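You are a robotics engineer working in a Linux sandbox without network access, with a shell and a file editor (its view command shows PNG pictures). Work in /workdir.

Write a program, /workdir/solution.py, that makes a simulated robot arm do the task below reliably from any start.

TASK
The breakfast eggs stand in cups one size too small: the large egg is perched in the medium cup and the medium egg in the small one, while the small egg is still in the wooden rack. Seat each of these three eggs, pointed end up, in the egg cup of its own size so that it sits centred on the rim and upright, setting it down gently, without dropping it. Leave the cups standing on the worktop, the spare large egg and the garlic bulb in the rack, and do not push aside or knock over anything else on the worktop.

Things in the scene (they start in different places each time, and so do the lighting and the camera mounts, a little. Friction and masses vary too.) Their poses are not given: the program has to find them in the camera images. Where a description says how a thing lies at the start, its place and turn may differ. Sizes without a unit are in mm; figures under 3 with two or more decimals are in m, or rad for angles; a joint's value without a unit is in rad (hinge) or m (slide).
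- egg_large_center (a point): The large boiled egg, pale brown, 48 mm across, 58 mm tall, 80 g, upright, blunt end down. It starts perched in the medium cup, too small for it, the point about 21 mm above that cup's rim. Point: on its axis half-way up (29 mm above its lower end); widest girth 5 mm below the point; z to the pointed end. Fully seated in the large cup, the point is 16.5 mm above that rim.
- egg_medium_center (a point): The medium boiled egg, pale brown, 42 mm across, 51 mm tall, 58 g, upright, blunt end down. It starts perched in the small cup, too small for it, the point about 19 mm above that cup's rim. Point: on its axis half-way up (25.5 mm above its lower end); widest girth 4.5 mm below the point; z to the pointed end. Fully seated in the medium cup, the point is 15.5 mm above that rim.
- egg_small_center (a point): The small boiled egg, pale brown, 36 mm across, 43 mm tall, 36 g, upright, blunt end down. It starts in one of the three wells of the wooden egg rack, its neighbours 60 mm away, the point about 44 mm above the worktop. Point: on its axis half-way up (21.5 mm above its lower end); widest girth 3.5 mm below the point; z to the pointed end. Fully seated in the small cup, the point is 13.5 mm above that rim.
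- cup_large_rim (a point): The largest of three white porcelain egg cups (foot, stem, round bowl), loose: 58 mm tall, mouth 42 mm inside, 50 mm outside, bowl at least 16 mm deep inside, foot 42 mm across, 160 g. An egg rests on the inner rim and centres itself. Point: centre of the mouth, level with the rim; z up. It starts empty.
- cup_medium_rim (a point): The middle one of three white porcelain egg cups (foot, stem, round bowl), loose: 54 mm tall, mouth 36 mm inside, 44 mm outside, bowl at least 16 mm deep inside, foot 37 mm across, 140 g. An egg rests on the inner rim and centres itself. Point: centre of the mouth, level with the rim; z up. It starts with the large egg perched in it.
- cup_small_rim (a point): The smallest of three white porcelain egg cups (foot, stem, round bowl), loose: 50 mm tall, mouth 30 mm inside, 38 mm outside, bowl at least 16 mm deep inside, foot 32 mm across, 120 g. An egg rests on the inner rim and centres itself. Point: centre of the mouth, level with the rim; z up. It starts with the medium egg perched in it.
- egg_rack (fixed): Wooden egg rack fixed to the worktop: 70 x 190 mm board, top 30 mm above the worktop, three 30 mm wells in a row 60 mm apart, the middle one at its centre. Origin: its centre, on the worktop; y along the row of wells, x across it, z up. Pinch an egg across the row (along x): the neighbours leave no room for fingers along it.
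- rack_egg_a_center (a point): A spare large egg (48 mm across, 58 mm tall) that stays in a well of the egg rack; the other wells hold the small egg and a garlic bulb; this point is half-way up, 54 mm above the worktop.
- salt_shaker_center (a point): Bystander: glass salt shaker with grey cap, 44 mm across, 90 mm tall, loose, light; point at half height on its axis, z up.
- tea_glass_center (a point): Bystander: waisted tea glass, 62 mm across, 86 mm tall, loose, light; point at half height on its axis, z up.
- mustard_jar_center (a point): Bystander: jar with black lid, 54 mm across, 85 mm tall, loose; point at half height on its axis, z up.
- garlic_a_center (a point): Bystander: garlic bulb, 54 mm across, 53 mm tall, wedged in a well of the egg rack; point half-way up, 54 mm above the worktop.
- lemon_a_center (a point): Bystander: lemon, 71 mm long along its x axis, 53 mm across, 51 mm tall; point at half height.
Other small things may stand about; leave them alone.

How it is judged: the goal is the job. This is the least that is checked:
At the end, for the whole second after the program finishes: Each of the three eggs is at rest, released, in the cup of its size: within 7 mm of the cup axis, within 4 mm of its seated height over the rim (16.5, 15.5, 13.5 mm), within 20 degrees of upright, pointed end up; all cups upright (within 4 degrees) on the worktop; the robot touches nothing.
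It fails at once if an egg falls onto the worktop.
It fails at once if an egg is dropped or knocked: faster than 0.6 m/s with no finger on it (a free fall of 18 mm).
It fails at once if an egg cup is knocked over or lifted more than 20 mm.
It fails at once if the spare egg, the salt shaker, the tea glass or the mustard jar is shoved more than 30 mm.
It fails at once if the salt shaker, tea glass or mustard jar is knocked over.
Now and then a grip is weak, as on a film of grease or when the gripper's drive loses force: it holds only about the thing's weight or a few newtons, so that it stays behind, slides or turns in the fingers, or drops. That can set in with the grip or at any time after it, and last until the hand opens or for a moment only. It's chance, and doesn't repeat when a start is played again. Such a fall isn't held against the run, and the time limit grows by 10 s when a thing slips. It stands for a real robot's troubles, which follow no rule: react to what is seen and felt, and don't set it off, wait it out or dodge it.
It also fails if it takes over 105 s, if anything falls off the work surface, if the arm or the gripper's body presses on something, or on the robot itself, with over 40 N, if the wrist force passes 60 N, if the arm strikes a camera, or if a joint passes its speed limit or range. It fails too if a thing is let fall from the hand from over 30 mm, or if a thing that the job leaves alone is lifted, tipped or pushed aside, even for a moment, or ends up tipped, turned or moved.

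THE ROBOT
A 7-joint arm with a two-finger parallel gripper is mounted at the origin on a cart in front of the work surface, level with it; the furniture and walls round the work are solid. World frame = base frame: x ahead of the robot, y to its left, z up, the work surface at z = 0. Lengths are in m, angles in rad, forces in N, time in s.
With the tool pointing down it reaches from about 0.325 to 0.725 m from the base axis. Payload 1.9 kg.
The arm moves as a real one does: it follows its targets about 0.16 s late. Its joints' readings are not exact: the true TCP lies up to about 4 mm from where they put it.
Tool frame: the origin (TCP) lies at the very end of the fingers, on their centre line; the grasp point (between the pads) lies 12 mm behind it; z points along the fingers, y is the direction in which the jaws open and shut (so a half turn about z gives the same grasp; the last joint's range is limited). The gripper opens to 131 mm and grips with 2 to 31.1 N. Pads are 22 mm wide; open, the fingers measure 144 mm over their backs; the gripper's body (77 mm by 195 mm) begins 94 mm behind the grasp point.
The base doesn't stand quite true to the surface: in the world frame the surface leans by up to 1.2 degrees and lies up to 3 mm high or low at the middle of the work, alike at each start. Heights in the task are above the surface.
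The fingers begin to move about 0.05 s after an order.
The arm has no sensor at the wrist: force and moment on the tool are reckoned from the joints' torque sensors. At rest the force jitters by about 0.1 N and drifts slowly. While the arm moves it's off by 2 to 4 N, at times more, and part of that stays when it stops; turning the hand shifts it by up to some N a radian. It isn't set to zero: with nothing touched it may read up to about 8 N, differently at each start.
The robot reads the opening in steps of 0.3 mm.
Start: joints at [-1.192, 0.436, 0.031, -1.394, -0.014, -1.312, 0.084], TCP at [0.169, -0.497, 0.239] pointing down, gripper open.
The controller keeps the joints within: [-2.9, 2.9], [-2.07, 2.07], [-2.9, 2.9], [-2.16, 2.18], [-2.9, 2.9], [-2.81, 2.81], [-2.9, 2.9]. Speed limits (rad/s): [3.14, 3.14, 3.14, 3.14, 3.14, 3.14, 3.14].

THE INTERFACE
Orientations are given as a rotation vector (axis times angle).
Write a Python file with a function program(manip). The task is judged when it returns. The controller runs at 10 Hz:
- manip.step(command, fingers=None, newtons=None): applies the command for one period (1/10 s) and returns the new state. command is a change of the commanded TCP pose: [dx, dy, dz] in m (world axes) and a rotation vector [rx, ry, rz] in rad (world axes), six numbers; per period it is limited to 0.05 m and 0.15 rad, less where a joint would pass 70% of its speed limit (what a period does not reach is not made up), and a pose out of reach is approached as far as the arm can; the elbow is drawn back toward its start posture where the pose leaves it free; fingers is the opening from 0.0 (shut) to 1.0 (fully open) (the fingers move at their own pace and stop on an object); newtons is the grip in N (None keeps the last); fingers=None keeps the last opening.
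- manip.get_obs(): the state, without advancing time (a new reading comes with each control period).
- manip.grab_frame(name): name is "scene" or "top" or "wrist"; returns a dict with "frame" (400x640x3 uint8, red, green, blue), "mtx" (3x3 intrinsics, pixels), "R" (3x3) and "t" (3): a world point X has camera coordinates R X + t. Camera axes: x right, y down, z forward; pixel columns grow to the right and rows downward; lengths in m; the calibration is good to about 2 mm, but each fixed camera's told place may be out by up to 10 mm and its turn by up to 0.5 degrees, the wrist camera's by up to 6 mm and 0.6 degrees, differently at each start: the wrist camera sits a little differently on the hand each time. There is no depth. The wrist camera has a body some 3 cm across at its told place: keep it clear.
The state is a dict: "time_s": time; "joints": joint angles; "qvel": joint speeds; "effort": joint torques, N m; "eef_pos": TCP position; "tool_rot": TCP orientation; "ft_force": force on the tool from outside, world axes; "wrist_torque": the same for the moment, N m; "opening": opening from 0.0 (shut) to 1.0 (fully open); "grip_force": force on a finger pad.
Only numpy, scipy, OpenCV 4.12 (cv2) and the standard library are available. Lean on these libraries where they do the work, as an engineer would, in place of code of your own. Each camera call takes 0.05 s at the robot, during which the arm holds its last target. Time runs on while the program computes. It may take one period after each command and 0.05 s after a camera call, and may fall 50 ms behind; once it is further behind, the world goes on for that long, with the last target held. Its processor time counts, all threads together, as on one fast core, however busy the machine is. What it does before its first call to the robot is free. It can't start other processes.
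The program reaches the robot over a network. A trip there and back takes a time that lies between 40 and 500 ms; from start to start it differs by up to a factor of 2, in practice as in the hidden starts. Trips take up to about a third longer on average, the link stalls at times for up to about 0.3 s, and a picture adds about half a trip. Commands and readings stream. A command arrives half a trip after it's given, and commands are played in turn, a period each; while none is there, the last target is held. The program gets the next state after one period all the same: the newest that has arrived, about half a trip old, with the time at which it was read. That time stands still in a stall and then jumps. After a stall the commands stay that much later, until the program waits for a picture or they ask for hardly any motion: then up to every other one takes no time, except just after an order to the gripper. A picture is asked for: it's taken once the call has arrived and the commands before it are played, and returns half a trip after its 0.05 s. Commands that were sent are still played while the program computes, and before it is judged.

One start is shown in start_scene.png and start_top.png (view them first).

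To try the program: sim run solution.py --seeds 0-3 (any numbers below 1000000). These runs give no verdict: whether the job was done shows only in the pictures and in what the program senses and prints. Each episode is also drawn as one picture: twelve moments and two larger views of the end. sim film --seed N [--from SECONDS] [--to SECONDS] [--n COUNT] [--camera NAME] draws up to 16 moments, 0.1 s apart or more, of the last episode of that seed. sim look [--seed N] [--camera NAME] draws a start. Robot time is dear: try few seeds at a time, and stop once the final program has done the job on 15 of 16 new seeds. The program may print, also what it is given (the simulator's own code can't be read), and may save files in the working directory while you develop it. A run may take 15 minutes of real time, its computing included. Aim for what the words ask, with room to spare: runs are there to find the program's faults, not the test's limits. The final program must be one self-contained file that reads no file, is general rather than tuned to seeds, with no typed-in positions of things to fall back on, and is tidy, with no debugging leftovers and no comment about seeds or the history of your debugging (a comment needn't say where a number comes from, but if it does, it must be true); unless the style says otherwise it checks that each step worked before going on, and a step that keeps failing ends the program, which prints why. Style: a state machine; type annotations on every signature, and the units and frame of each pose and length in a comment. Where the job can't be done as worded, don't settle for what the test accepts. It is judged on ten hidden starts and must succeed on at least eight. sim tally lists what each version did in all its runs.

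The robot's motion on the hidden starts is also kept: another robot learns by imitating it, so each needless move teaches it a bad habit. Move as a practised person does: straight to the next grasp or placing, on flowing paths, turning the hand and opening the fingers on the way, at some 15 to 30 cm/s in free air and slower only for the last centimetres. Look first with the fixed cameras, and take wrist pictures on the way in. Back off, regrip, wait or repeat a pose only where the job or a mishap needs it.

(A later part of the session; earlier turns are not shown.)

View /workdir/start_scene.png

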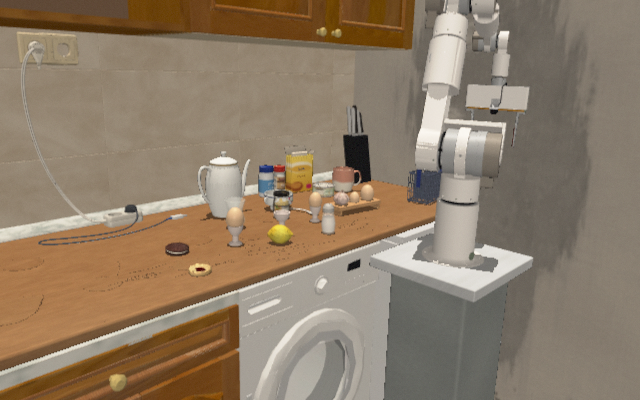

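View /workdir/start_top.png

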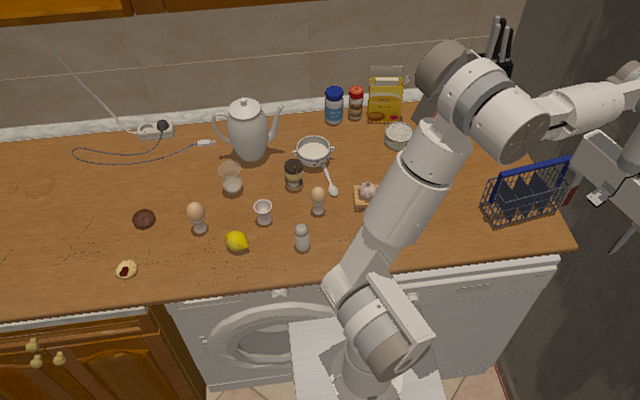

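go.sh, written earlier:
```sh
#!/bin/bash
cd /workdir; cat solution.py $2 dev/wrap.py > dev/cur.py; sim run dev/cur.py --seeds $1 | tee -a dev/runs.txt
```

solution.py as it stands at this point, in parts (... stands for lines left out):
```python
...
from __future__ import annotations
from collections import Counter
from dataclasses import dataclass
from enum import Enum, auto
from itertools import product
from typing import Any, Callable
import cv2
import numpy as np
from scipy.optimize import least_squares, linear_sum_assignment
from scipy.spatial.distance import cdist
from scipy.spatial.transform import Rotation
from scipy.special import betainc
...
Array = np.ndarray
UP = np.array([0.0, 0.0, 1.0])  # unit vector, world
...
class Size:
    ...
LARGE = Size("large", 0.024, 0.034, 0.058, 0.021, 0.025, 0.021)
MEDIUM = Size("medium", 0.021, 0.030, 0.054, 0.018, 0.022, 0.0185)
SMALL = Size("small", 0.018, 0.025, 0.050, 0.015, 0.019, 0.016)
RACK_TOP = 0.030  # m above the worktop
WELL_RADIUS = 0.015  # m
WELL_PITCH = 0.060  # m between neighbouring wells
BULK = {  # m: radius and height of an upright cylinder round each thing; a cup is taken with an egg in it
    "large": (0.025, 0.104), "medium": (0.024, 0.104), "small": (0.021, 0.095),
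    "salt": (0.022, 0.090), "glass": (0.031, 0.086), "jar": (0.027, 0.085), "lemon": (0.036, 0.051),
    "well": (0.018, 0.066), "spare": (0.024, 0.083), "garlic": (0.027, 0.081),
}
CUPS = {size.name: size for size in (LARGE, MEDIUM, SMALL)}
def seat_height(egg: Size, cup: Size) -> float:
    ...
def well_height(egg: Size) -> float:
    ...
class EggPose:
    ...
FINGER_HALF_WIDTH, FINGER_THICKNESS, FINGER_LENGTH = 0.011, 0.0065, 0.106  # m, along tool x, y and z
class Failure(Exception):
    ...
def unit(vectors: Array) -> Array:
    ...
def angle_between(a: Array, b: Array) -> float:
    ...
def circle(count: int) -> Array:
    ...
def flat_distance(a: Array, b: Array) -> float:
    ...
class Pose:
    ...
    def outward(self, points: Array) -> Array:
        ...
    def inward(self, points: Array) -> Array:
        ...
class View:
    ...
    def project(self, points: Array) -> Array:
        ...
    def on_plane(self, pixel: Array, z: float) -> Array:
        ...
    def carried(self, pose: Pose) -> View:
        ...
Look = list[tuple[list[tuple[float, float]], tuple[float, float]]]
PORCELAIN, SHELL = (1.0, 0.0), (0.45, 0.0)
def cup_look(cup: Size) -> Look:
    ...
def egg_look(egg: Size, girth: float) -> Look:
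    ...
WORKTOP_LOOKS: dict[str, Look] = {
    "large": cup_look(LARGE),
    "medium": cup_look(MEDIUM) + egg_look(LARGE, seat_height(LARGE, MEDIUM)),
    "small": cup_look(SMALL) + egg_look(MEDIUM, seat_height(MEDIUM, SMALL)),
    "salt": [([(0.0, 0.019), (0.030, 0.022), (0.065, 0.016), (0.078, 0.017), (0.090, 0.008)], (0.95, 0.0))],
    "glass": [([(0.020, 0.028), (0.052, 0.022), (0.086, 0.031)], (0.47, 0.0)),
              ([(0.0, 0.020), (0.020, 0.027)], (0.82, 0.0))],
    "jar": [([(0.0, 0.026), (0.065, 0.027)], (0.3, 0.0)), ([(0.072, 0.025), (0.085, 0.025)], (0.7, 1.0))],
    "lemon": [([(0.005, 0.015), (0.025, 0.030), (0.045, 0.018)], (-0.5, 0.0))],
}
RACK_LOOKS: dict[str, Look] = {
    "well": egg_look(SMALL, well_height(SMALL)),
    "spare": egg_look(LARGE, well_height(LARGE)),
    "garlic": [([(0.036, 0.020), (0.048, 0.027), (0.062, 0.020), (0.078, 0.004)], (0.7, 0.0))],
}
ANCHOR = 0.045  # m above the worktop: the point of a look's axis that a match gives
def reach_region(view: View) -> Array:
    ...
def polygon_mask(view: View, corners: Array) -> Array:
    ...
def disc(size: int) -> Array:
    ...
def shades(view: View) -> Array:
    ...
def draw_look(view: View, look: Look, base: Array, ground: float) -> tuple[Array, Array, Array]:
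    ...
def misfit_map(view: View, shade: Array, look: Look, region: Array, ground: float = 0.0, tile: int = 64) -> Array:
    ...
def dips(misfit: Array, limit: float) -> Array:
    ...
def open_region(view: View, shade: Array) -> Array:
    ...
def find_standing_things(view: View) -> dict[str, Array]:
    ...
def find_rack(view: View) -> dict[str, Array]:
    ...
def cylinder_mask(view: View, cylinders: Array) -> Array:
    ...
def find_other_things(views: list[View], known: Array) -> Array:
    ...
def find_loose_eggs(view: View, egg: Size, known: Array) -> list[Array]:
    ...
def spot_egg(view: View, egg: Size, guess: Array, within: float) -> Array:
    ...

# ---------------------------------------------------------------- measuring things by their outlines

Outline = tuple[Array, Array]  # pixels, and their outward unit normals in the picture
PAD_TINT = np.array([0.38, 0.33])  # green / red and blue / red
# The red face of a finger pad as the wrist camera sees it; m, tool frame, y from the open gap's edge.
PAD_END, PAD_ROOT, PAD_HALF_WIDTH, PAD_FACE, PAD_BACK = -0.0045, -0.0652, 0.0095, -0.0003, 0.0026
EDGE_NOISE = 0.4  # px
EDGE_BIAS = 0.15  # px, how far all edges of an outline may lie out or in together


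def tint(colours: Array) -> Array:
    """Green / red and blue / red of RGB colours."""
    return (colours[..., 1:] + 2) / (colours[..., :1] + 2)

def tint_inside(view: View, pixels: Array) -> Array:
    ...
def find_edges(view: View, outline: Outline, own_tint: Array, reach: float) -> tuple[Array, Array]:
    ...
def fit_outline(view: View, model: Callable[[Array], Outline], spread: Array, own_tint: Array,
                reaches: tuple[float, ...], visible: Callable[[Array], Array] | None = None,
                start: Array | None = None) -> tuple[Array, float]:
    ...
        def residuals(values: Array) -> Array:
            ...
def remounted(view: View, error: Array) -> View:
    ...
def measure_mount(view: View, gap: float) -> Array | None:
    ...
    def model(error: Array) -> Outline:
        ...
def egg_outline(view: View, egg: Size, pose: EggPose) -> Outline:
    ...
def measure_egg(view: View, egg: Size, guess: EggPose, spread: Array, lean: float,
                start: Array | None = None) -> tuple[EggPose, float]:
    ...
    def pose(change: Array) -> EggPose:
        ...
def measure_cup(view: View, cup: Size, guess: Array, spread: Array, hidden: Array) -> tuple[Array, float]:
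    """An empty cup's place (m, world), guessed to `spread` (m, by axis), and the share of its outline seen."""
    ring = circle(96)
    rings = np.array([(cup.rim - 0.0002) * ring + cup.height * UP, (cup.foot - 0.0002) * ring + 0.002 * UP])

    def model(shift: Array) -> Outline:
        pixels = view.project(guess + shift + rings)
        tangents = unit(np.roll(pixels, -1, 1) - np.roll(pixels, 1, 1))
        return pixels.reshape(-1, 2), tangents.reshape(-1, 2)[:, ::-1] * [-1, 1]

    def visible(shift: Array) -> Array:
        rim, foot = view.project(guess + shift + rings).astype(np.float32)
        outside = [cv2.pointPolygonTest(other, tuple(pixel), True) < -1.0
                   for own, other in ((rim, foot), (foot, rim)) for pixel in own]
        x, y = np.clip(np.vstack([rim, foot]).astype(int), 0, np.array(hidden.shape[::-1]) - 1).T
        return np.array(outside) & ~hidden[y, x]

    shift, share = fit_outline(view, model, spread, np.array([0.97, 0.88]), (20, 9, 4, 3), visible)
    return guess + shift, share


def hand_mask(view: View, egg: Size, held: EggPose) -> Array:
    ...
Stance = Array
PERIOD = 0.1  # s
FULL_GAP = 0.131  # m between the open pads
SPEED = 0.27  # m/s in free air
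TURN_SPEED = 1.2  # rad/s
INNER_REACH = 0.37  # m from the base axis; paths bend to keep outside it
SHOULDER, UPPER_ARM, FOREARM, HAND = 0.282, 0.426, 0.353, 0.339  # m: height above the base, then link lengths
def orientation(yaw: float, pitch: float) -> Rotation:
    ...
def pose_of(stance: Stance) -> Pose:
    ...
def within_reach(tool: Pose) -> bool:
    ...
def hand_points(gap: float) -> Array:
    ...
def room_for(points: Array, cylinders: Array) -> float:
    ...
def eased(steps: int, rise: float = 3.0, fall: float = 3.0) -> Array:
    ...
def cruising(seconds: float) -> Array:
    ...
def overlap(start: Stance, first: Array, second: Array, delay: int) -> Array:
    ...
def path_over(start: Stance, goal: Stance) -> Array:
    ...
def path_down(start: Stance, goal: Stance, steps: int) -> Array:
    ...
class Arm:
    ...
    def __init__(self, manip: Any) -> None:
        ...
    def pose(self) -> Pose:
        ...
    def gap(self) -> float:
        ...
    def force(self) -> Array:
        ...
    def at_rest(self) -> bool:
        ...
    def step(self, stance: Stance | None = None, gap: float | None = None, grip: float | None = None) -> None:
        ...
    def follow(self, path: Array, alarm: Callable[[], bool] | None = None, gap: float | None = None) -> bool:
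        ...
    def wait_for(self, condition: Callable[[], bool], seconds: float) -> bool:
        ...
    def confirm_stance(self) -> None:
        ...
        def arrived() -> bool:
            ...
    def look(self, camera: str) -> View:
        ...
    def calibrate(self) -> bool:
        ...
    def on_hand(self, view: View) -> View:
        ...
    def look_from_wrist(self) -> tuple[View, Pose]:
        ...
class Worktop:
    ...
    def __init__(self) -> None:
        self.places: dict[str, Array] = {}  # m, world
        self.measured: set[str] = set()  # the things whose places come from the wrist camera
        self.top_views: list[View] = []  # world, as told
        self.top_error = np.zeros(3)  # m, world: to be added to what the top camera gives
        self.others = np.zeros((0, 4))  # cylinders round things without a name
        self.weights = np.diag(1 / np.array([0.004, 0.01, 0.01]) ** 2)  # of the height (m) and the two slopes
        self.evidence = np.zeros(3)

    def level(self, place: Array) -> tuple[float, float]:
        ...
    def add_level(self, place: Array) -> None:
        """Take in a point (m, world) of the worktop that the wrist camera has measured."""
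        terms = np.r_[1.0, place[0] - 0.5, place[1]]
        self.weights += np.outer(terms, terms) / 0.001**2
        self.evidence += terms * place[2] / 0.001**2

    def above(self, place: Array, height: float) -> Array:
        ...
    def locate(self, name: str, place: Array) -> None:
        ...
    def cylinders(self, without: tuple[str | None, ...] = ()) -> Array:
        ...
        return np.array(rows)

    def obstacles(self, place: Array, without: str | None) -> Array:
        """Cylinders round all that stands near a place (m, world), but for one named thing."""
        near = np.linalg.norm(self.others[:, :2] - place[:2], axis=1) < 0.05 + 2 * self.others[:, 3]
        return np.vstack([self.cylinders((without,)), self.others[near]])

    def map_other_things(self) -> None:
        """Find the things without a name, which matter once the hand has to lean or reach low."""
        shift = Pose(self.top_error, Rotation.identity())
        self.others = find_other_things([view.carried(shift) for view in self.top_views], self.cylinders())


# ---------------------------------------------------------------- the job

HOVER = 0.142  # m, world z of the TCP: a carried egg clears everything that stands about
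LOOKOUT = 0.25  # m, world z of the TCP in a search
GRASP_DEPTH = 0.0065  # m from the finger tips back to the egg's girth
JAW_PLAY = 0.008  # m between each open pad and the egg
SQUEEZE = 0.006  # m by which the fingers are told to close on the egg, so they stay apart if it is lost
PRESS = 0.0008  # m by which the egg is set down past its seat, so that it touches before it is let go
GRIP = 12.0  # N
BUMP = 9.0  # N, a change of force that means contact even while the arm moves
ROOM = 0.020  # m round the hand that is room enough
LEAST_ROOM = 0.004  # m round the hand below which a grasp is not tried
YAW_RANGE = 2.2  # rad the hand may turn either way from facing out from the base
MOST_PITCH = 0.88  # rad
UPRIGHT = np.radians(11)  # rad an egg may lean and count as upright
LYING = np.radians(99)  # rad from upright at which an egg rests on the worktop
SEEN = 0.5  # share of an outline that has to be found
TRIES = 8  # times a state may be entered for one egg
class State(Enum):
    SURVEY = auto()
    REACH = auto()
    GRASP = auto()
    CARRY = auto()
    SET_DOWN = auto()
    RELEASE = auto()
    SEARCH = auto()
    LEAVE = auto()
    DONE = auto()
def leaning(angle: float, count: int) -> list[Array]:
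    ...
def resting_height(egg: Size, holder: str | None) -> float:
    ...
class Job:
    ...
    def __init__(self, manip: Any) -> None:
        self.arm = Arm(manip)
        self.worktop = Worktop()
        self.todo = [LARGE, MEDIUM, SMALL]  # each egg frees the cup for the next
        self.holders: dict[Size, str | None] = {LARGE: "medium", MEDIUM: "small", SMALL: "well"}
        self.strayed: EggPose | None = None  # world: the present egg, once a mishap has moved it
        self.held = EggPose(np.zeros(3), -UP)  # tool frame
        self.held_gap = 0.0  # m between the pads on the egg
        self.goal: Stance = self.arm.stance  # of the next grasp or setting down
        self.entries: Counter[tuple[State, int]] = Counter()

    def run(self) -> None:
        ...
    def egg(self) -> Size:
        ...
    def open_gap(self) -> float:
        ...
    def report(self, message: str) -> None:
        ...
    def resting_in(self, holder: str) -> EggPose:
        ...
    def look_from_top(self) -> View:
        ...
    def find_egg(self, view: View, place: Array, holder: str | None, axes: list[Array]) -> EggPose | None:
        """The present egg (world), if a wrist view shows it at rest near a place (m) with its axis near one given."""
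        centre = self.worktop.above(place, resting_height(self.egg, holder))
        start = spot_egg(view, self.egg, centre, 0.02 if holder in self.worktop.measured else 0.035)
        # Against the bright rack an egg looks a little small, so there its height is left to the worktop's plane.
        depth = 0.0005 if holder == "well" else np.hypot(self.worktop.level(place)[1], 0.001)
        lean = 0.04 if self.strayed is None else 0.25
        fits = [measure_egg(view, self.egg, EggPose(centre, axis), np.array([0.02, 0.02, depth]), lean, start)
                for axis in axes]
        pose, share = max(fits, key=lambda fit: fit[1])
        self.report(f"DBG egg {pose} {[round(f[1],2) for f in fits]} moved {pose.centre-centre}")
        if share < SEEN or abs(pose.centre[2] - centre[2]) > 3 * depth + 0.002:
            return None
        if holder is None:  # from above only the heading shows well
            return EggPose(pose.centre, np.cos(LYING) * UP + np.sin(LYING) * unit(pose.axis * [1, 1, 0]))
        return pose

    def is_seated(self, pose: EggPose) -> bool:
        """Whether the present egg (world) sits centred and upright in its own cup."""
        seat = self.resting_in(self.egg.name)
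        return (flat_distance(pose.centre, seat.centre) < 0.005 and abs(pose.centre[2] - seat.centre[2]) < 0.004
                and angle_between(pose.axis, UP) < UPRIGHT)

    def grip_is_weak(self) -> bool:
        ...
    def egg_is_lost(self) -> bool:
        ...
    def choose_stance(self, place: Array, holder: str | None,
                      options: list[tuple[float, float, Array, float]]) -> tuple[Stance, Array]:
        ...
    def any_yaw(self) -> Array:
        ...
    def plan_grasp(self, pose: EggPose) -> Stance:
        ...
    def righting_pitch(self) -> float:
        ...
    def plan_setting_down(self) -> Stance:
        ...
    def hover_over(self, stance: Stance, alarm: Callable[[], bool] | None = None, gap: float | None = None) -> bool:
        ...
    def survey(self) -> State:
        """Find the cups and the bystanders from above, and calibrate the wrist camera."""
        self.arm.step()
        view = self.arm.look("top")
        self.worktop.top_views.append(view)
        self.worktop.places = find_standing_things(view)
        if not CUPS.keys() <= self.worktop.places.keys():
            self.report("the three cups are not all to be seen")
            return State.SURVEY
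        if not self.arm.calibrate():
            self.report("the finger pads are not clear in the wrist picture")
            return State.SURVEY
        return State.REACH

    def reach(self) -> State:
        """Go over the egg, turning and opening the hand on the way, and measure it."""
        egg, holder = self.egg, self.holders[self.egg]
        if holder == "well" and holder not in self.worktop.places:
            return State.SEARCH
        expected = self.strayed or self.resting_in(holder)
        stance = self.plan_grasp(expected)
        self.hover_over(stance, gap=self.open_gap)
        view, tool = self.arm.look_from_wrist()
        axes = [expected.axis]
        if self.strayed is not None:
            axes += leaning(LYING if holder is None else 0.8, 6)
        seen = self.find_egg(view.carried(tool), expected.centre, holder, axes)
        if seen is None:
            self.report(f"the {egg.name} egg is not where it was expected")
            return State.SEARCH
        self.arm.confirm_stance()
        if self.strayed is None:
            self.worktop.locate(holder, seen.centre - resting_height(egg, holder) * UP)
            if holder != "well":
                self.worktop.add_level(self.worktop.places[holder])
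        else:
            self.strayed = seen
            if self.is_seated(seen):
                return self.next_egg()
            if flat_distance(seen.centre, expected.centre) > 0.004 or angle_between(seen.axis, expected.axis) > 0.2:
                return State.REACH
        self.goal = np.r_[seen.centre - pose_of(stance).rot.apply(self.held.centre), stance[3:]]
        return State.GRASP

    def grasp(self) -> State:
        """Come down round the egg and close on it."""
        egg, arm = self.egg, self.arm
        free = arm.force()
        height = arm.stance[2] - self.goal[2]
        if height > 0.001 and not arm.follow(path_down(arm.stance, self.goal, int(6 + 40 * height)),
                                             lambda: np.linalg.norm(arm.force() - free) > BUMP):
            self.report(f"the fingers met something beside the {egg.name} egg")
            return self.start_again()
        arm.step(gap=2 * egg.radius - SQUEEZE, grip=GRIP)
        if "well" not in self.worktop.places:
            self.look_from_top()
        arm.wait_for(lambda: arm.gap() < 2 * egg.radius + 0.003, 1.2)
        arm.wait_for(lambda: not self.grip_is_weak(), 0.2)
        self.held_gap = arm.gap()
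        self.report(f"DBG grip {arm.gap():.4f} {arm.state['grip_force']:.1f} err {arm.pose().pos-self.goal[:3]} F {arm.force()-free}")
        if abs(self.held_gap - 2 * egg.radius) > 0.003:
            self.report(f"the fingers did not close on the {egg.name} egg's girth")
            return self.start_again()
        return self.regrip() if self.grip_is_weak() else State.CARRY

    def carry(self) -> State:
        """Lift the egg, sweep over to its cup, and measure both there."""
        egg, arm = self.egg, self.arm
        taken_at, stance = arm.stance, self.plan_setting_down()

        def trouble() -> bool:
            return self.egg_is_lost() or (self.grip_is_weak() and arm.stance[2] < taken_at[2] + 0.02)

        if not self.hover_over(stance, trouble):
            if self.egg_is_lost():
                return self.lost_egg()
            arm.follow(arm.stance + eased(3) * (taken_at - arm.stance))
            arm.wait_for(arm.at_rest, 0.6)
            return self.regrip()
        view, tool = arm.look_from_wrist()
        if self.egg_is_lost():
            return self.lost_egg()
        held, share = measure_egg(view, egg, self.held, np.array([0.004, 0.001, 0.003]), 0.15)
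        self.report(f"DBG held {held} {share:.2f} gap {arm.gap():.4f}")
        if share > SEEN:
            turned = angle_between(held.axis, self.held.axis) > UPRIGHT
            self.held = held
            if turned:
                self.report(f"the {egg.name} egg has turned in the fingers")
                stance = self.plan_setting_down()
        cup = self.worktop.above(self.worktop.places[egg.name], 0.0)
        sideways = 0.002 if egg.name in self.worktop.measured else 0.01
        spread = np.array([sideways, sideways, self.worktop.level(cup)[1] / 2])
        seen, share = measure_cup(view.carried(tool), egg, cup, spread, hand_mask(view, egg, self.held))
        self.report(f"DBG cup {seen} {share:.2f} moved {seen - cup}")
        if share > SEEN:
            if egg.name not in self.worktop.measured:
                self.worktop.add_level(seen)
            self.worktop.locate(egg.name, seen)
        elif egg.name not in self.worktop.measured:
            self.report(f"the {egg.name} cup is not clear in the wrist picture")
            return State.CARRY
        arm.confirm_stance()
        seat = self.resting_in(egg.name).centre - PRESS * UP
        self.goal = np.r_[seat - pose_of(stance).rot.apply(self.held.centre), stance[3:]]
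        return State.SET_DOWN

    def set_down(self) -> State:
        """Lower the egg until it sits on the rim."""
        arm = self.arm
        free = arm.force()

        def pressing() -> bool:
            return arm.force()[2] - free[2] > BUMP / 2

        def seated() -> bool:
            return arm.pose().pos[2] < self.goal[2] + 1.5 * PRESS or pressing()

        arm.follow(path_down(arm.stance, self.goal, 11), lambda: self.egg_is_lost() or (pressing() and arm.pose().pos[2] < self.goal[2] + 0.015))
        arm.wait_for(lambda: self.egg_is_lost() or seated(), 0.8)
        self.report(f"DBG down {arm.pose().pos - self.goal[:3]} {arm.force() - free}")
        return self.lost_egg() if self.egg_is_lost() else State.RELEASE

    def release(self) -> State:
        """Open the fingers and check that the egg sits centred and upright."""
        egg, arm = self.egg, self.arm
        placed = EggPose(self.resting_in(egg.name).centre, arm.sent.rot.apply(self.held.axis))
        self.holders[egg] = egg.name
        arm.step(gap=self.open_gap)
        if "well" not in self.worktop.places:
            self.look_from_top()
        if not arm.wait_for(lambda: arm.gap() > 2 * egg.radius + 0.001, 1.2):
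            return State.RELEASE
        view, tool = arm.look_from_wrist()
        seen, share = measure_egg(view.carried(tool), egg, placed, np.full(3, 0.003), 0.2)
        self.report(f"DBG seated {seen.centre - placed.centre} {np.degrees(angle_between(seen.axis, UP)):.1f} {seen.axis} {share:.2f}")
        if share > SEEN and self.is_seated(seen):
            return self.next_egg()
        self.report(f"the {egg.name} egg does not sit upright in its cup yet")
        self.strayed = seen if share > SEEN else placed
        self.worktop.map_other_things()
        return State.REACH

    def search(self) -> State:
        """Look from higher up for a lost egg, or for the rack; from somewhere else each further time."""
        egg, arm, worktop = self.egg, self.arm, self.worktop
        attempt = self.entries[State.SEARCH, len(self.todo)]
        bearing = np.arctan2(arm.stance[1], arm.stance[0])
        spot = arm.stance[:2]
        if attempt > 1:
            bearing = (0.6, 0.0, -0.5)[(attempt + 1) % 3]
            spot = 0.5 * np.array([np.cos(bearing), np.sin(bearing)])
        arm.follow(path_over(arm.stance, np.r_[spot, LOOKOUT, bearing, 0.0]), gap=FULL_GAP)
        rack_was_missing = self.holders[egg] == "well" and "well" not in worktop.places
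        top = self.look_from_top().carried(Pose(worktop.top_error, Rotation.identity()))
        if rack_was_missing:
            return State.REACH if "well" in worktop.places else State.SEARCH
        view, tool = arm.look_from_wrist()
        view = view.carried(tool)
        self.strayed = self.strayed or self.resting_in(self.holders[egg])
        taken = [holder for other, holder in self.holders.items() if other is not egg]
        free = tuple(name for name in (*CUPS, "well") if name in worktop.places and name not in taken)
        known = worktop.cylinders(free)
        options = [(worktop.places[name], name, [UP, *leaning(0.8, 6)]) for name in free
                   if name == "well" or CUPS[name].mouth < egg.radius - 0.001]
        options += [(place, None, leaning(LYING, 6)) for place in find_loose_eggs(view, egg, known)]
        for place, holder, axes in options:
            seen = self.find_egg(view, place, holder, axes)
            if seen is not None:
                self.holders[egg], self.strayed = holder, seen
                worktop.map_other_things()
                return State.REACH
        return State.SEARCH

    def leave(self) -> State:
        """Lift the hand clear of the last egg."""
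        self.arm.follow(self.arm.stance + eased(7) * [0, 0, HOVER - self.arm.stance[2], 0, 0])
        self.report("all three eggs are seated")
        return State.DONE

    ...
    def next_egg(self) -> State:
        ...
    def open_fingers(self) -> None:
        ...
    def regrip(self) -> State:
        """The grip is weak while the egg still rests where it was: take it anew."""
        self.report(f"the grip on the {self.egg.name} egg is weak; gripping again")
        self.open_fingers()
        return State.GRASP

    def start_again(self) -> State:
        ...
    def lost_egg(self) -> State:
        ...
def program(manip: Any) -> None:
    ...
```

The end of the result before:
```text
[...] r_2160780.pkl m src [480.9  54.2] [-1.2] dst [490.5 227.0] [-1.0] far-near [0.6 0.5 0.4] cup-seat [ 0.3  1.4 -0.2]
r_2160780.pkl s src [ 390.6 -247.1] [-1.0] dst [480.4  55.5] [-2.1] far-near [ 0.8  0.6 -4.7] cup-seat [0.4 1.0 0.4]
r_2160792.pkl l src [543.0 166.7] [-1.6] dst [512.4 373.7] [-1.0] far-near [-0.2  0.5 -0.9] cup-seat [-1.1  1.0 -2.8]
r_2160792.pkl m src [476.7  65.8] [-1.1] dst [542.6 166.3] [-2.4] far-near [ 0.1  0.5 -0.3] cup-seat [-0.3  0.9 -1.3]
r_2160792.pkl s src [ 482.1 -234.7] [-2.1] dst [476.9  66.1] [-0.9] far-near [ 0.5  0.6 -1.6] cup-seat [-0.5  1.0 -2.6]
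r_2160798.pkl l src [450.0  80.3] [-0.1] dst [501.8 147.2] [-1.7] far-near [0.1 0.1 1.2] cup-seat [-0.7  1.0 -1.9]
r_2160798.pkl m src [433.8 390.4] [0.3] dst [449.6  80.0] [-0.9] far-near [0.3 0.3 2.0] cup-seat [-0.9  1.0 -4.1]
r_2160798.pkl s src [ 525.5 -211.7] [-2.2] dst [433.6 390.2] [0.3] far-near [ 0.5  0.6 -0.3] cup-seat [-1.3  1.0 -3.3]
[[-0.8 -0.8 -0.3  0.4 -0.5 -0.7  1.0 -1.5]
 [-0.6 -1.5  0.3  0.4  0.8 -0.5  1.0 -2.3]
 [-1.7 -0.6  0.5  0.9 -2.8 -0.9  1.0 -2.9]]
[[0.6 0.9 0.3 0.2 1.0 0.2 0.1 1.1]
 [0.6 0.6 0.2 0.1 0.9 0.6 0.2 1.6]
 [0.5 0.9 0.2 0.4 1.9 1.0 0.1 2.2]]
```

```bash
cd /workdir; cat > dev/ed.py <<'E'
class Ed:
    def __init__(s): s.s=open('/workdir/solution.py').read()
    def rep(s,a,b):
        assert s.s.count(a)==1,(s.s.count(a),a)
        s.s=s.s.replace(a,b)
    def cut(s,a,b,new):
        i=s.s.index(a); j=s.s.index(b,i); s.s=s.s[:i]+new+s.s[j:]
    def save(s): open('/workdir/solution.py','w').write(s.s)
E
python3 - <<'E'
import sys; sys.path.insert(0,'dev')
from ed import Ed
e=Ed()
e.rep("EDGE_BIAS = 0.15","EDGE_BIAS = 0.18")
e.rep("[(cup.rim - 0.0002) * ring + cup.height * UP, (cup.foot - 0.0002) * ring + 0.002 * UP]","[(cup.rim - FACETS) * ring + cup.height * UP, (cup.foot - FACETS) * ring + 0.002 * UP]")
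e.rep("EDGE_NOISE =","FACETS = 0.00035  # m by which a cup's faceted outline lies inside its stated radius\nEDGE_NOISE =")
e.rep("np.array([0.004, 0.01, 0.01])","np.array([0.004, 0.012, 0.012])")
e.rep('''        """Take in a point (m, world) of the worktop that the wrist camera has measured."""''','''        """Take in a point (m, world) of the worktop that follows from an egg seen between the fingers."""''')
e.rep("np.outer(terms, terms) / 0.001**2","np.outer(terms, terms) / 0.0007**2")
e.rep("place[2] / 0.001**2","place[2] / 0.0007**2")
e.rep('''            if holder != "well":
                self.worktop.add_level(self.worktop.places[holder])
''','')
e.rep("        self.arm.step()\n        view = self.arm.look(\"top\")","        self.arm.step(self.arm.stance + [0, 0, 0.0002, 0, 0])  # the arm only settles on its target once commanded\n        view = self.arm.look(\"top\")")
e.rep("        self.entries: Counter","        self.taken_at: Stance = self.arm.stance  # of the last grasp\n        self.leads: list[Array] = []  # m, world: where the top camera may have seen a lost egg\n        self.entries: Counter")
e.rep("        self.held_gap = arm.gap()\n","        self.held_gap, self.taken_at = arm.gap(), arm.stance\n")
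e.cut("    def carry(self)","    def release(self)",'''    def carry(self) -> State:
        """Lift the egg, sweep over to its cup, and measure both there."""
        egg, arm, worktop = self.egg, self.arm, self.worktop
        stance = self.plan_setting_down()

        def trouble() -> bool:
            barely_lifted = np.linalg.norm(arm.stance[:3] - self.taken_at[:3]) < 0.02
            return self.egg_is_lost() or (barely_lifted and self.grip_is_weak())

        if not self.hover_over(stance, trouble):
            return self.lost_egg() if self.egg_is_lost() else self.regrip()
        view, tool = arm.look_from_wrist()
        if self.egg_is_lost():
            return self.lost_egg()
        held, share = measure_egg(view, egg, self.held, np.array([0.004, 0.001, 0.003]), 0.15)
        self.report(f"DBG held {held} {share:.2f} gap {arm.gap():.4f}")
        if share > SEEN:
            turned = angle_between(held.axis, self.held.axis) > UPRIGHT
            if self.strayed is None and not turned and abs(held.centre[2] - self.held.centre[2]) < 0.0035:
                source = pose_of(self.taken_at).outward(held.centre)
                worktop.add_level(source - resting_height(egg, self.holders[egg]) * UP)
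            self.held = held
            if turned:
                self.report(f"the {egg.name} egg has turned in the fingers")
                stance = self.plan_setting_down()
        cup = worktop.above(worktop.places[egg.name], 0.0)
        sideways = 0.002 if egg.name in worktop.measured else 0.01
        spread = np.array([sideways, sideways, worktop.level(cup)[1]])
        seen, share = measure_cup(view.carried(tool), egg, cup, spread, hand_mask(view, egg, self.held))
        self.report(f"DBG cup {seen} {share:.2f} moved {seen - cup}")
        if share > SEEN:
            cup = seen
            worktop.locate(egg.name, cup)
        elif egg.name not in worktop.measured:
            self.report(f"the {egg.name} cup is not clear in the wrist picture")
            return State.CARRY
        arm.confirm_stance()
        seat = cup + (seat_height(egg, egg) - PRESS) * UP
        self.goal = np.r_[seat - pose_of(stance).rot.apply(self.held.centre), stance[3:]]
        return State.SET_DOWN

    def set_down(self) -> State:
        """Lower the egg until it sits on the rim."""
        arm = self.arm
        free = arm.force()

        def short_by() -> float:
            return arm.pose().pos[2] - self.goal[2]

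        def stopped() -> bool:
            return self.egg_is_lost() or arm.force()[2] - free[2] > (BUMP / 2 if short_by() < 0.008 else BUMP)

        arm.follow(path_down(arm.stance, self.goal, 11), stopped)
        arm.wait_for(lambda: stopped() or short_by() < 1.5 * PRESS, 0.8)
        self.report(f"DBG down {arm.pose().pos - self.goal[:3]} {arm.force() - free}")
        if self.egg_is_lost():
            return self.lost_egg()
        if short_by() > 0.008:
            self.report(f"the {self.egg.name} egg met something above its seat")
            return State.CARRY
        return State.RELEASE

''')
e.rep('''        placed = EggPose(self.resting_in(egg.name).centre, arm.sent.rot.apply(self.held.axis))
        self.holders[egg] = egg.name
        arm.step(gap=self.open_gap)
''','''        tool = arm.pose()
        placed = EggPose(tool.outward(self.held.centre), tool.rot.apply(self.held.axis))
        self.holders[egg] = egg.name
        arm.step(np.r_[arm.stance[:2], tool.pos[2], arm.stance[3:]], gap=self.open_gap)  # no longer pressing down
''')
e.rep('''        if share > SEEN and self.is_seated(seen):
''','''        if share > SEEN and self.is_seated(seen):
            self.worktop.add_level(seen.centre - seat_height(egg, egg) * UP)
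''')
e.rep("abs(pose.centre[2] - seat.centre[2]) < 0.004","abs(pose.centre[2] - seat.centre[2]) < 0.003 + self.worktop.level(seat.centre)[1]")
e.rep("{seen.centre - placed.centre}","{seen.centre - self.worktop.places[egg.name]-seat_height(egg,egg)*UP}")
e.rep('''weak; gripping again")
''','''weak; gripping again")
        if self.arm.stance[2] > self.taken_at[2]:
            self.arm.follow(self.arm.stance + eased(4, 1, 3) * (self.taken_at - self.arm.stance))
''')
e.cut("    def search(self)","    def leave(self)",'''    def search(self) -> State:
        """Look from higher up for a lost egg, or for the rack; from somewhere else each further time."""
        egg, arm, worktop = self.egg, self.arm, self.worktop
        self.searches += 1
        spot = self.leads.pop(0) if self.leads else LOOKOUT_REACH * circle(12)[self.searches % 3 - 1]
        bearing = np.arctan2(spot[1], spot[0])
        spot = unit(spot[:2]) * np.clip(np.linalg.norm(spot[:2]) + 0.02, INNER_REACH, 0.62)
        arm.follow(path_over(arm.stance, np.r_[spot, LOOKOUT, bearing, 0.0]), gap=FULL_GAP)
        rack_is_wanted = self.holders[egg] == "well" and "well" not in worktop.places
        self.look_from_top()
        if rack_is_wanted:
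            return State.REACH if "well" in worktop.places else State.SEARCH
        view, tool = arm.look_from_wrist()
        view = view.carried(tool)
        taken = [holder for other, holder in self.holders.items() if other is not egg]
        free = tuple(name for name in (*CUPS, "well") if name in worktop.places and name not in taken)
        known = worktop.cylinders(free)
        options = [(worktop.places[name], name, [UP, *leaning(0.8, 6)]) for name in free
                   if name == "well" or CUPS[name].mouth < egg.radius - 0.001]
        options += [(place, None, leaning(LYING, 6)) for place in find_loose_eggs(view, egg, known)]
        for place, holder, axes in options:
            seen = self.find_egg(view, place, holder, axes)
            if seen is not None:
                self.holders[egg], self.strayed, self.leads = holder, seen, []
                worktop.map_other_things()
                return State.REACH
        self.leads = self.leads or worktop.newcomers(egg, known)
        self.report(f"the {egg.name} egg is not to be seen from here")
        return State.SEARCH

''')
e.rep("        self.entries: Counter","        self.searches = 0\n        self.entries: Counter")
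e.rep("LOOKOUT = 0.25  # m, world z of the TCP in a search","LOOKOUT = 0.25  # m, world z of the TCP in a search\nLOOKOUT_REACH = 0.55  # m from the base axis, in a search with no lead")
e.rep("lean = 0.04 if self.strayed is None else 0.25","lean = 0.04 if len(axes) == 1 else 0.25")
e.rep('''    def map_other_things(self) -> None:
        """Find the things without a name, which matter once the hand has to lean or reach low."""
        shift = Pose(self.top_error, Rotation.identity())
        self.others = find_other_things([view.carried(shift) for view in self.top_views], self.cylinders())
''','''    def corrected_top_views(self) -> list[View]:
        """The top pictures so far (world), shifted by that camera's error."""
        return [view.carried(Pose(self.top_error, Rotation.identity())) for view in self.top_views]

    def map_other_things(self) -> None:
        """Find the things without a name, which matter once the hand has to lean or reach low."""
        self.others = find_other_things(self.corrected_top_views(), self.cylinders())

    def newcomers(self, egg: Size, known: Array) -> list[Array]:
        """Places (m, world) where the last top picture shows something like the egg and the first did not."""
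        views = self.corrected_top_views()
        before, now = (find_loose_eggs(view, egg, known) for view in (views[0], views[-1]))
        return [place for place in now if all(flat_distance(place, old) > 0.02 for old in before)][:1]
''')
e.rep('''            self.report(f"the {egg.name} egg is not where it was expected")
''','''            self.report(f"the {egg.name} egg is not where it was expected")
            self.leads = [expected.centre]
''')
e.rep('''                return State.REACH
        return State.SEARCH


def program''','''                return State.REACH
        self.leads = [place]
        return State.SEARCH


def program''')
e.save()
E
cat > dev/drop.py <<'E'

# development only: open the fingers for a moment in mid carry
_step=Arm.step; _S={'n':None,'grips':0,'gap':None}
DROP_GRIP,DROP_AFTER=@G@,@N@
def _dstep(self,stance=None,gap=None,grip=None):
    if grip is not None:
        _S['grips']+=1
        if _S['grips']==DROP_GRIP: _S['n']=0; _S['gap']=gap
    elif _S['n'] is not None:
        _S['n']+=1
        if _S['n']==DROP_AFTER: gap=_S['gap']+.010; print('INJECT',self.state['time_s'])
        if _S['n']==DROP_AFTER+1: gap=_S['gap']; _S['n']=None
    _step(self,stance,gap,grip)
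Arm.step=_dstep
E
sed 's/@G@/2/;s/@N@/13/' dev/drop.py > dev/d1.py
dev/go.sh 5-8 | grep -v "stance\|DBG grip"; dev/go.sh 3 dev/d1.py
```

```text
seed 5: ran (29.86 s, 0.32 s of it while the program computed)
  peaks (forces smoothed over 0.04 s; joint_speed as a share of its limit): {'wrist_N': 6.21, 'joint_speed': 0.19}
  printed:
      5.2 s: DBG egg EggPose(centre=array([0.4561, 0.3963, 0.0687]), axis=array([ 0.0044, -0.0233,  0.9997])) [0.88] moved [ 0.0025  0.0086 -0.0012]
      9.1 s: DBG held EggPose(centre=array([-0.0002, -0.0001, -0.0071]), axis=array([ 0.0245,  0.0364, -0.999 ])) 0.91 gap 0.0472
      9.1 s: DBG cup [0.4931 0.0264 0.0003] 0.88 moved [ 0.0096 -0.0034  0.0005]
     10.4 s: DBG down [ 0.0003 -0.0002  0.0008] [-0.4839 -1.3028 -0.5303]
     11.1 s: DBG seated [-0.0005 -0.0013 -0.0026] 3.1 [ 0.022  -0.0487  0.9986] 0.92
     11.1 s: the large egg sits in its cup
     12.7 s: DBG egg EggPose(centre=array([0.4534, 0.1385, 0.0629]), axis=array([ 0.0377, -0.0385,  0.9985])) [0.92] moved [ 0.0108 -0.0005 -0.0001]
     16.0 s: DBG held EggPose(centre=array([-0.0004, -0.0001, -0.0077]), axis=array([ 0.0532,  0.0301, -0.9981])) 0.91 gap 0.0412
     16.0 s: DBG cup [ 0.4561  0.397  -0.0004] 0.84 moved [-0.0001  0.0007 -0.    ]
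     17.6 s: DBG down [ 0.0007 -0.0003  0.0014] [-0.5951  0.4887  5.2   ]
     18.3 s: DBG seated [ 0.0002 -0.0009 -0.0003] 1.8 [ 0.0171 -0.0254  0.9995] 0.91
     18.3 s: the medium egg sits in its cup
     21.7 s: DBG egg EggPose(centre=array([ 0.4939, -0.2342,  0.0368]), axis=array([-0.0146, -0.0515,  0.9986])) [0.94] moved [ 0.0086 -0.0018 -0.0006]
     25.7 s: DBG held EggPose(centre=array([ 0.0001, -0.0001, -0.0075]), axis=array([ 0.0433, -0.0125, -0.999 ])) 0.90 gap 0.0353
     25.7 s: DBG cup [ 0.453   0.1397 -0.0012] 0.91 moved [-0.0005  0.0012 -0.0001]
     27.0 s: DBG down [ 0.0002 -0.0006  0.0011] [-0.5735 -0.7333  1.7389]
     27.6 s: DBG seated [ 0.0002 -0.0007  0.0001] 1.1 [ 0.0176 -0.0082  0.9998] 0.91
     27.6 s: the small egg sits in its cup
     28.4 s: all three eggs are seated
    WEAK []
    LOG /workdir/data/r_2162818.pkl
seed 6: ran (27.72 s, 0.37 s of it while the program computed)
  peaks (forces smoothed over 0.04 s; joint_speed as a share of its limit): {'wrist_N': 2.25, 'joint_speed': 0.2}
  printed:
      4.9 s: DBG egg EggPose(centre=array([0.4896, 0.357 , 0.0692]), axis=array([ 0.0085, -0.022 ,  0.9997])) [0.92] moved [ 0.0008  0.0053 -0.0007]
      8.5 s: DBG held EggPose(centre=array([ 0.0002, -0.    , -0.0068]), axis=array([ 0.048 ,  0.0067, -0.9988])) 0.91 gap 0.0472
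      8.5 s: DBG cup [ 0.5278 -0.0197 -0.0014] 0.92 moved [ 0.0022 -0.0025 -0.0012]
      9.7 s: DBG down [ 0.     -0.0006  0.001 ] [-0.0919 -0.26   -0.1175]
     10.3 s: DBG seated [-0.0004 -0.0007 -0.0011] 0.8 [ 0.0067 -0.0124  0.9999] 0.90
     10.3 s: the large egg sits in its cup
     12.1 s: DBG egg EggPose(centre=array([0.5271, 0.1972, 0.0631]), axis=array([ 0.0118, -0.0025,  0.9999])) [0.93] moved [-0.0015 -0.0026 -0.0003]
     15.0 s: DBG held EggPose(centre=array([-0.0005, -0.0001, -0.006 ]), axis=array([ 0.0349,  0.0114, -0.9993])) 0.88 gap 0.0412
     15.0 s: DBG cup [ 0.4894  0.3574 -0.0006] 0.89 moved [-0.0002  0.0005  0.    ]
     16.3 s: DBG down [ 0.0005 -0.0006  0.0011] [-0.8092 -1.7332  2.299 ]
     16.8 s: DBG seated [ 0.0003 -0.0009  0.0001] 2.3 [ 0.0328 -0.0245  0.9992] 0.91
     16.8 s: the medium egg sits in its cup
     19.9 s: DBG egg EggPose(centre=array([ 0.4699, -0.1577,  0.0369]), axis=array([-0.0004, -0.0129,  0.9999])) [0.93] moved [-0.0022  0.0001 -0.    ]
     23.7 s: DBG held EggPose(centre=array([ 0.0005, -0.0002, -0.0084]), axis=array([ 0.0191,  0.02  , -0.9996])) 0.89 gap 0.0353
     23.7 s: DBG cup [ 0.5269  0.1976 -0.0015] 0.84 moved [-0.0002  0.0004  0.0001]
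     25.0 s: DBG down [ 0.0002 -0.0007  0.0009] [ 0.5746 -0.662   2.7909]
     25.6 s: DBG seated [ 0.0002 -0.001   0.0002] 2.3 [0.04   0.0066 0.9992] 0.89
     25.6 s: the small egg sits in its cup
     26.3 s: all three eggs are seated
    WEAK [(21.2, 1.1)]
    LOG /workdir/data/r_2162788.pkl
seed 7: ran (30.52 s, 0.2 s of it while the program computed)
  peaks (forces smoothed over 0.04 s; joint_speed as a share of its limit): {'wrist_N': 6.24, 'joint_speed': 0.36}
  printed:
      4.7 s: DBG egg EggPose(centre=array([0.4425, 0.2396, 0.0702]), axis=array([0.0156, 0.0105, 0.9998])) [0.87] moved [-0.0038  0.0019  0.0003]
      8.0 s: DBG held EggPose(centre=array([-0.0002, -0.0001, -0.0056]), axis=array([ 0.0147, -0.0145, -0.9998])) 0.88 gap 0.0472
      8.0 s: DBG cup [ 0.5374  0.0668 -0.0031] 0.90 moved [ 0.003  -0.0002 -0.0026]
      9.4 s: DBG down [ 0.0002 -0.0007  0.0011] [-1.3701 -0.7002  3.2299]
     10.2 s: DBG seated [ 0.0003 -0.0007  0.0005] 0.8 [ 0.0088 -0.01    0.9999] 0.90
     10.2 s: the large egg sits in its cup
     12.8 s: DBG egg EggPose(centre=array([0.5029, 0.4284, 0.064 ]), axis=array([0.0012, 0.0066, 1.    ])) [0.9] moved [ 0.0003 -0.003  -0.0007]
     16.0 s: DBG held EggPose(centre=array([-0.0002, -0.0001, -0.0063]), axis=array([ 0.0366,  0.0148, -0.9992])) 0.91 gap 0.0412
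     16.0 s: DBG cup [ 0.442   0.2402 -0.0008] 0.93 moved [-0.0006  0.0006  0.0001]
     17.5 s: DBG down [ 0.0007 -0.0006  0.0012] [-1.4398 -0.8711  5.0692]
     18.3 s: DBG seated [ 0.0004 -0.0008 -0.0004] 2.2 [-0.0241 -0.0298  0.9993] 0.83
     18.3 s: the medium egg sits in its cup
     21.1 s: DBG egg EggPose(centre=array([ 0.4427, -0.2318,  0.0375]), axis=array([ 0.0001, -0.0251,  0.9997])) [0.88] moved [ 0.0016 -0.0015  0.0002]
     26.2 s: DBG held EggPose(centre=array([-0.001 , -0.0002, -0.0069]), axis=array([ 0.0191,  0.0096, -0.9998])) 0.85 gap 0.0353
     26.2 s: DBG cup [ 0.5031  0.4284 -0.0009] 0.85 moved [0.0002 0.0001 0.0001]
     27.5 s: DBG down [ 0.0003 -0.0004  0.0011] [ 0.1054 -0.7426  0.4829]
     28.3 s: DBG seated [ 0.0001 -0.0011  0.    ] 0.9 [-0.0127 -0.0097  0.9999] 0.93
     28.3 s: the small egg sits in its cup
     29.0 s: all three eggs are seated
    WEAK []
    LOG /workdir/data/r_2162820.pkl
seed 8: ran (26.88 s, 0.33 s of it while the program computed)
  peaks (forces smoothed over 0.04 s; joint_speed as a share of its limit): {'wrist_N': 7.23, 'joint_speed': 0.4}
  printed:
      3.9 s: DBG egg EggPose(centre=array([0.5057, 0.0601, 0.0679]), axis=array([ 0.0251, -0.0029,  0.9997])) [0.9] moved [ 0.0037  0.0104 -0.002 ]
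      7.8 s: DBG held EggPose(centre=array([-0.0005, -0.0001, -0.0058]), axis=array([ 0.0164, -0.0044, -0.9999])) 0.93 gap 0.0472
      7.8 s: DBG cup [ 0.4426  0.4353 -0.0026] 0.86 moved [-0.0098 -0.0009  0.0005]
      9.0 s: DBG down [ 0.001  -0.001   0.0027] [ 0.2998 -0.6895  6.3732]
      9.5 s: DBG seated [ 0.0013 -0.001   0.0028] 2.6 [ 0.0254 -0.0369  0.999 ] 0.90
      9.5 s: the large egg sits in its cup
     11.6 s: DBG egg EggPose(centre=array([0.5095, 0.165 , 0.0629]), axis=array([ 0.0172, -0.0238,  0.9996])) [0.9] moved [0.0027 0.0024 0.    ]
     14.3 s: DBG held EggPose(centre=array([-0.0007, -0.0001, -0.0056]), axis=array([ 0.013 ,  0.0167, -0.9998])) 0.92 gap 0.0412
     14.3 s: DBG cup [ 0.5053  0.0597 -0.0026] 0.92 moved [-0.0004 -0.0005  0.0003]
     15.6 s: DBG down [ 0.0001 -0.0004  0.0009] [-0.5646  0.3269  0.9458]
     16.2 s: DBG seated [ 0.     -0.0004  0.0007] 1.7 [ 0.0116 -0.0273  0.9996] 0.90
     16.2 s: the medium egg sits in its cup
     18.6 s: DBG egg EggPose(centre=array([ 0.3851, -0.2901,  0.0363]), axis=array([-0.011 , -0.0298,  0.9995])) [0.93] moved [-0.0018 -0.0031  0.0001]
     22.9 s: DBG held EggPose(centre=array([ 0.0002, -0.0002, -0.0086]), axis=array([-0.0255, -0.0004, -0.9997])) 0.85 gap 0.0353
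     22.9 s: DBG cup [ 0.5101  0.1655 -0.0019] 0.91 moved [0.0005 0.0004 0.0002]
     24.1 s: DBG down [ 0.0002 -0.0005  0.0008] [ 0.9535 -0.5616  0.3228]
     24.7 s: DBG seated [-0.0003 -0.0013  0.0008] 0.5 [0.006  0.0066 1.    ] 0.90
     24.7 s: the small egg sits in its cup
     25.4 s: all three eggs are seated
    WEAK []
    LOG /workdir/data/r_2162846.pkl
seed 5 drawn, picture: /workdir/pics/film_13_5.png
seed 6 drawn, picture: /workdir/pics/film_13_6.png
seed 7 drawn, picture: /workdir/pics/film_13_7.png
seed 8 drawn, picture: /workdir/pics/film_13_8.png
4 run
seed 3: ran (42.93 s, 0.73 s of it while the program computed)
  peaks (forces smoothed over 0.04 s; joint_speed as a share of its limit): {'wrist_N': 6.56, 'joint_speed': 0.61}
  printed:
      1.0 s: DBG stance [ 0.4501  0.0715  0.0634 -0.0654  0.    ] room 0.020
      4.2 s: DBG egg EggPose(centre=array([0.4504, 0.0803, 0.071 ]), axis=array([ 0.0367, -0.0162,  0.9992])) [0.86] moved [0.0003 0.0088 0.0011]
      5.6 s: DBG grip 0.0472 12.0 err [-0.     -0.0004  0.0003] F [ 0.6532  0.0473 -0.2071]
      5.6 s: DBG stance [ 0.499   0.1457  0.0623 -0.0654  0.    ] room 0.021
      7.0 s: DBG held EggPose(centre=array([-0.0005, -0.0001, -0.0053]), axis=array([ 0.0503,  0.0343, -0.9981])) 0.89 gap 0.0472
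      7.0 s: DBG cup [ 0.5019  0.1478 -0.0011] 0.92 moved [ 0.0029  0.0021 -0.001 ]
      8.3 s: DBG down [ 0.0002 -0.0007  0.0012] [0.1301 0.1528 2.0841]
      9.1 s: DBG seated [ 0.0001 -0.0006 -0.0006] 1.4 [-0.0011 -0.0236  0.9997] 0.86
      9.1 s: the large egg sits in its cup
      9.1 s: DBG stance [0.4354 0.3894 0.0555 0.0655 0.    ] room 0.071
     11.2 s: DBG egg EggPose(centre=array([0.4344, 0.3907, 0.0667]), axis=array([ 0.0242, -0.0206,  0.9995])) [0.86] moved [-0.001   0.0013  0.0048]
     12.5 s: DBG grip 0.0412 11.4 err [ 0.0001 -0.0003  0.0004] F [-0.4404  0.2839  0.2411]
     12.5 s: DBG stance [0.4504 0.0803 0.0571 0.0655 0.    ] room 0.028
    INJECT 13.4083
     13.9 s: the medium egg has slipped from the fingers
     16.1 s: DBG egg EggPose(centre=array([0.4405, 0.0826, 0.0644]), axis=array([ 0.6006,  0.7865, -0.1439])) [0.26, 0.21, 0.47, 0.31, 0.22, 0.27, 0.33] moved [-0.0098  0.0023 -0.    ]
     16.1 s: DBG egg EggPose(centre=array([0.4373, 0.3905, 0.0477]), axis=array([ 0.1686, -0.7982,  0.5783])) [0.54, 0.53, 0.31, 0.57, 0.63, 0.55, 0.68] moved [ 0.0029 -0.0002 -0.0143]
     16.1 s: DBG egg EggPose(centre=array([0.5157, 0.356 , 0.0242]), axis=array([ 0.9343, -0.1915, -0.3008])) [0.94, 0.94, 0.59, 0.57, 0.54, 0.95] moved [-0.0031  0.0002  0.0056]
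     16.1 s: DBG stance [ 0.5186  0.3554  0.0197 -0.2022 -0.    ] room 0.015
     18.0 s: DBG egg EggPose(centre=array([0.5154, 0.3558, 0.0247]), axis=array([ 0.8975, -0.155 , -0.4129])) [0.89, 0.89, 0.9, 0.47, 0.44, 0.43, 0.89] moved [-0.0003 -0.0002  0.006 ]
     19.5 s: DBG grip 0.0403 12.0 err [ 0.0004 -0.0001  0.0007] F [-0.3865 -0.5995  1.7452]
     19.5 s: DBG stance [ 0.4538  0.0764  0.0621 -0.8567  0.704 ] room 0.023
     21.8 s: DBG held EggPose(centre=array([-0.0044,  0.    ,  0.0003]), axis=array([ 0.9709, -0.022 ,  0.2385])) 0.87 gap 0.0403
     21.8 s: DBG cup [ 0.4472  0.0822 -0.0005] 0.77 moved [-0.0031  0.0019 -0.0001]
     23.2 s: DBG down [ 0.0002 -0.      0.0008] [0.6237 0.6614 0.1865]
     24.0 s: DBG seated [ 0.0007 -0.0006 -0.0005] 69.2 [ 0.6385 -0.6827  0.3553] 0.81
     24.0 s: the medium egg does not sit upright in its cup yet
     24.0 s: DBG stance [ 0.4487  0.0807  0.0586 -0.8189 -0.352 ] room 0.024
     26.0 s: DBG egg EggPose(centre=array([0.4504, 0.081 , 0.0651]), axis=array([ 0.6231, -0.6437,  0.4443])) [0.9, 0.91, 0.7, 0.69, 0.68, 0.69, 0.9] moved [ 0.0025 -0.0006  0.0007]
     27.4 s: DBG grip 0.0412 11.7 err [ 0.     -0.0003  0.0001] F [-0.1454 -1.5775  1.2121]
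     27.4 s: DBG stance [ 0.4507  0.0784  0.0619 -0.8189  0.6844] room 0.024
     29.4 s: DBG held EggPose(centre=array([-0.003 , -0.0001, -0.0045]), axis=array([ 0.6727,  0.0261, -0.7395])) 0.92 gap 0.0412
     29.4 s: DBG cup [ 0.448   0.0828 -0.0006] 0.70 moved [ 0.0008  0.0006 -0.0002]
     30.6 s: DBG down [ 0.0003 -0.0003  0.0009] [0.0979 0.0904 0.0914]
     31.4 s: DBG seated [ 0.0006 -0.002  -0.0017] 6.7 [ 0.0508 -0.1051  0.9932] 0.80
     31.4 s: the medium egg sits in its cup
     31.4 s: DBG stance [ 0.5268 -0.2101  0.0332 -1.0462  0.    ] room 0.015
     33.7 s: DBG egg EggPose(centre=array([ 0.526 , -0.2118,  0.0394]), axis=array([-0.0061, -0.0275,  0.9996])) [0.91] moved [-0.0009 -0.0017 -0.0003]
     35.1 s: DBG grip 0.0353 11.2 err [-0.0003 -0.0006  0.0006] F [-2.2472 -2.14    2.1693]
     35.1 s: DBG stance [0.4344 0.3907 0.0504 0.1319 0.    ] room 0.066
     38.6 s: DBG held EggPose(centre=array([-0.0006, -0.0001, -0.0046]), axis=array([ 0.0477,  0.0147, -0.9988])) 0.89 gap 0.0350
     38.6 s: DBG cup [ 0.4332  0.3909 -0.0005] 0.92 moved [-0.0011  0.0003 -0.    ]
     39.9 s: DBG down [ 0.0008 -0.0007  0.002 ] [-1.4629 -1.4014  5.701 ]
     40.7 s: DBG seated [ 0.0008 -0.0008  0.0012] 1.0 [ 0.0019 -0.0173  0.9998] 0.89
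     40.7 s: the small egg sits in its cup
     41.4 s: all three eggs are seated
    WEAK [(19.4, 1.2)]
    LOG /workdir/data/r_2163798.pkl
seed 3 drawn, picture: /workdir/pics/film_14_3.png
1 run
```

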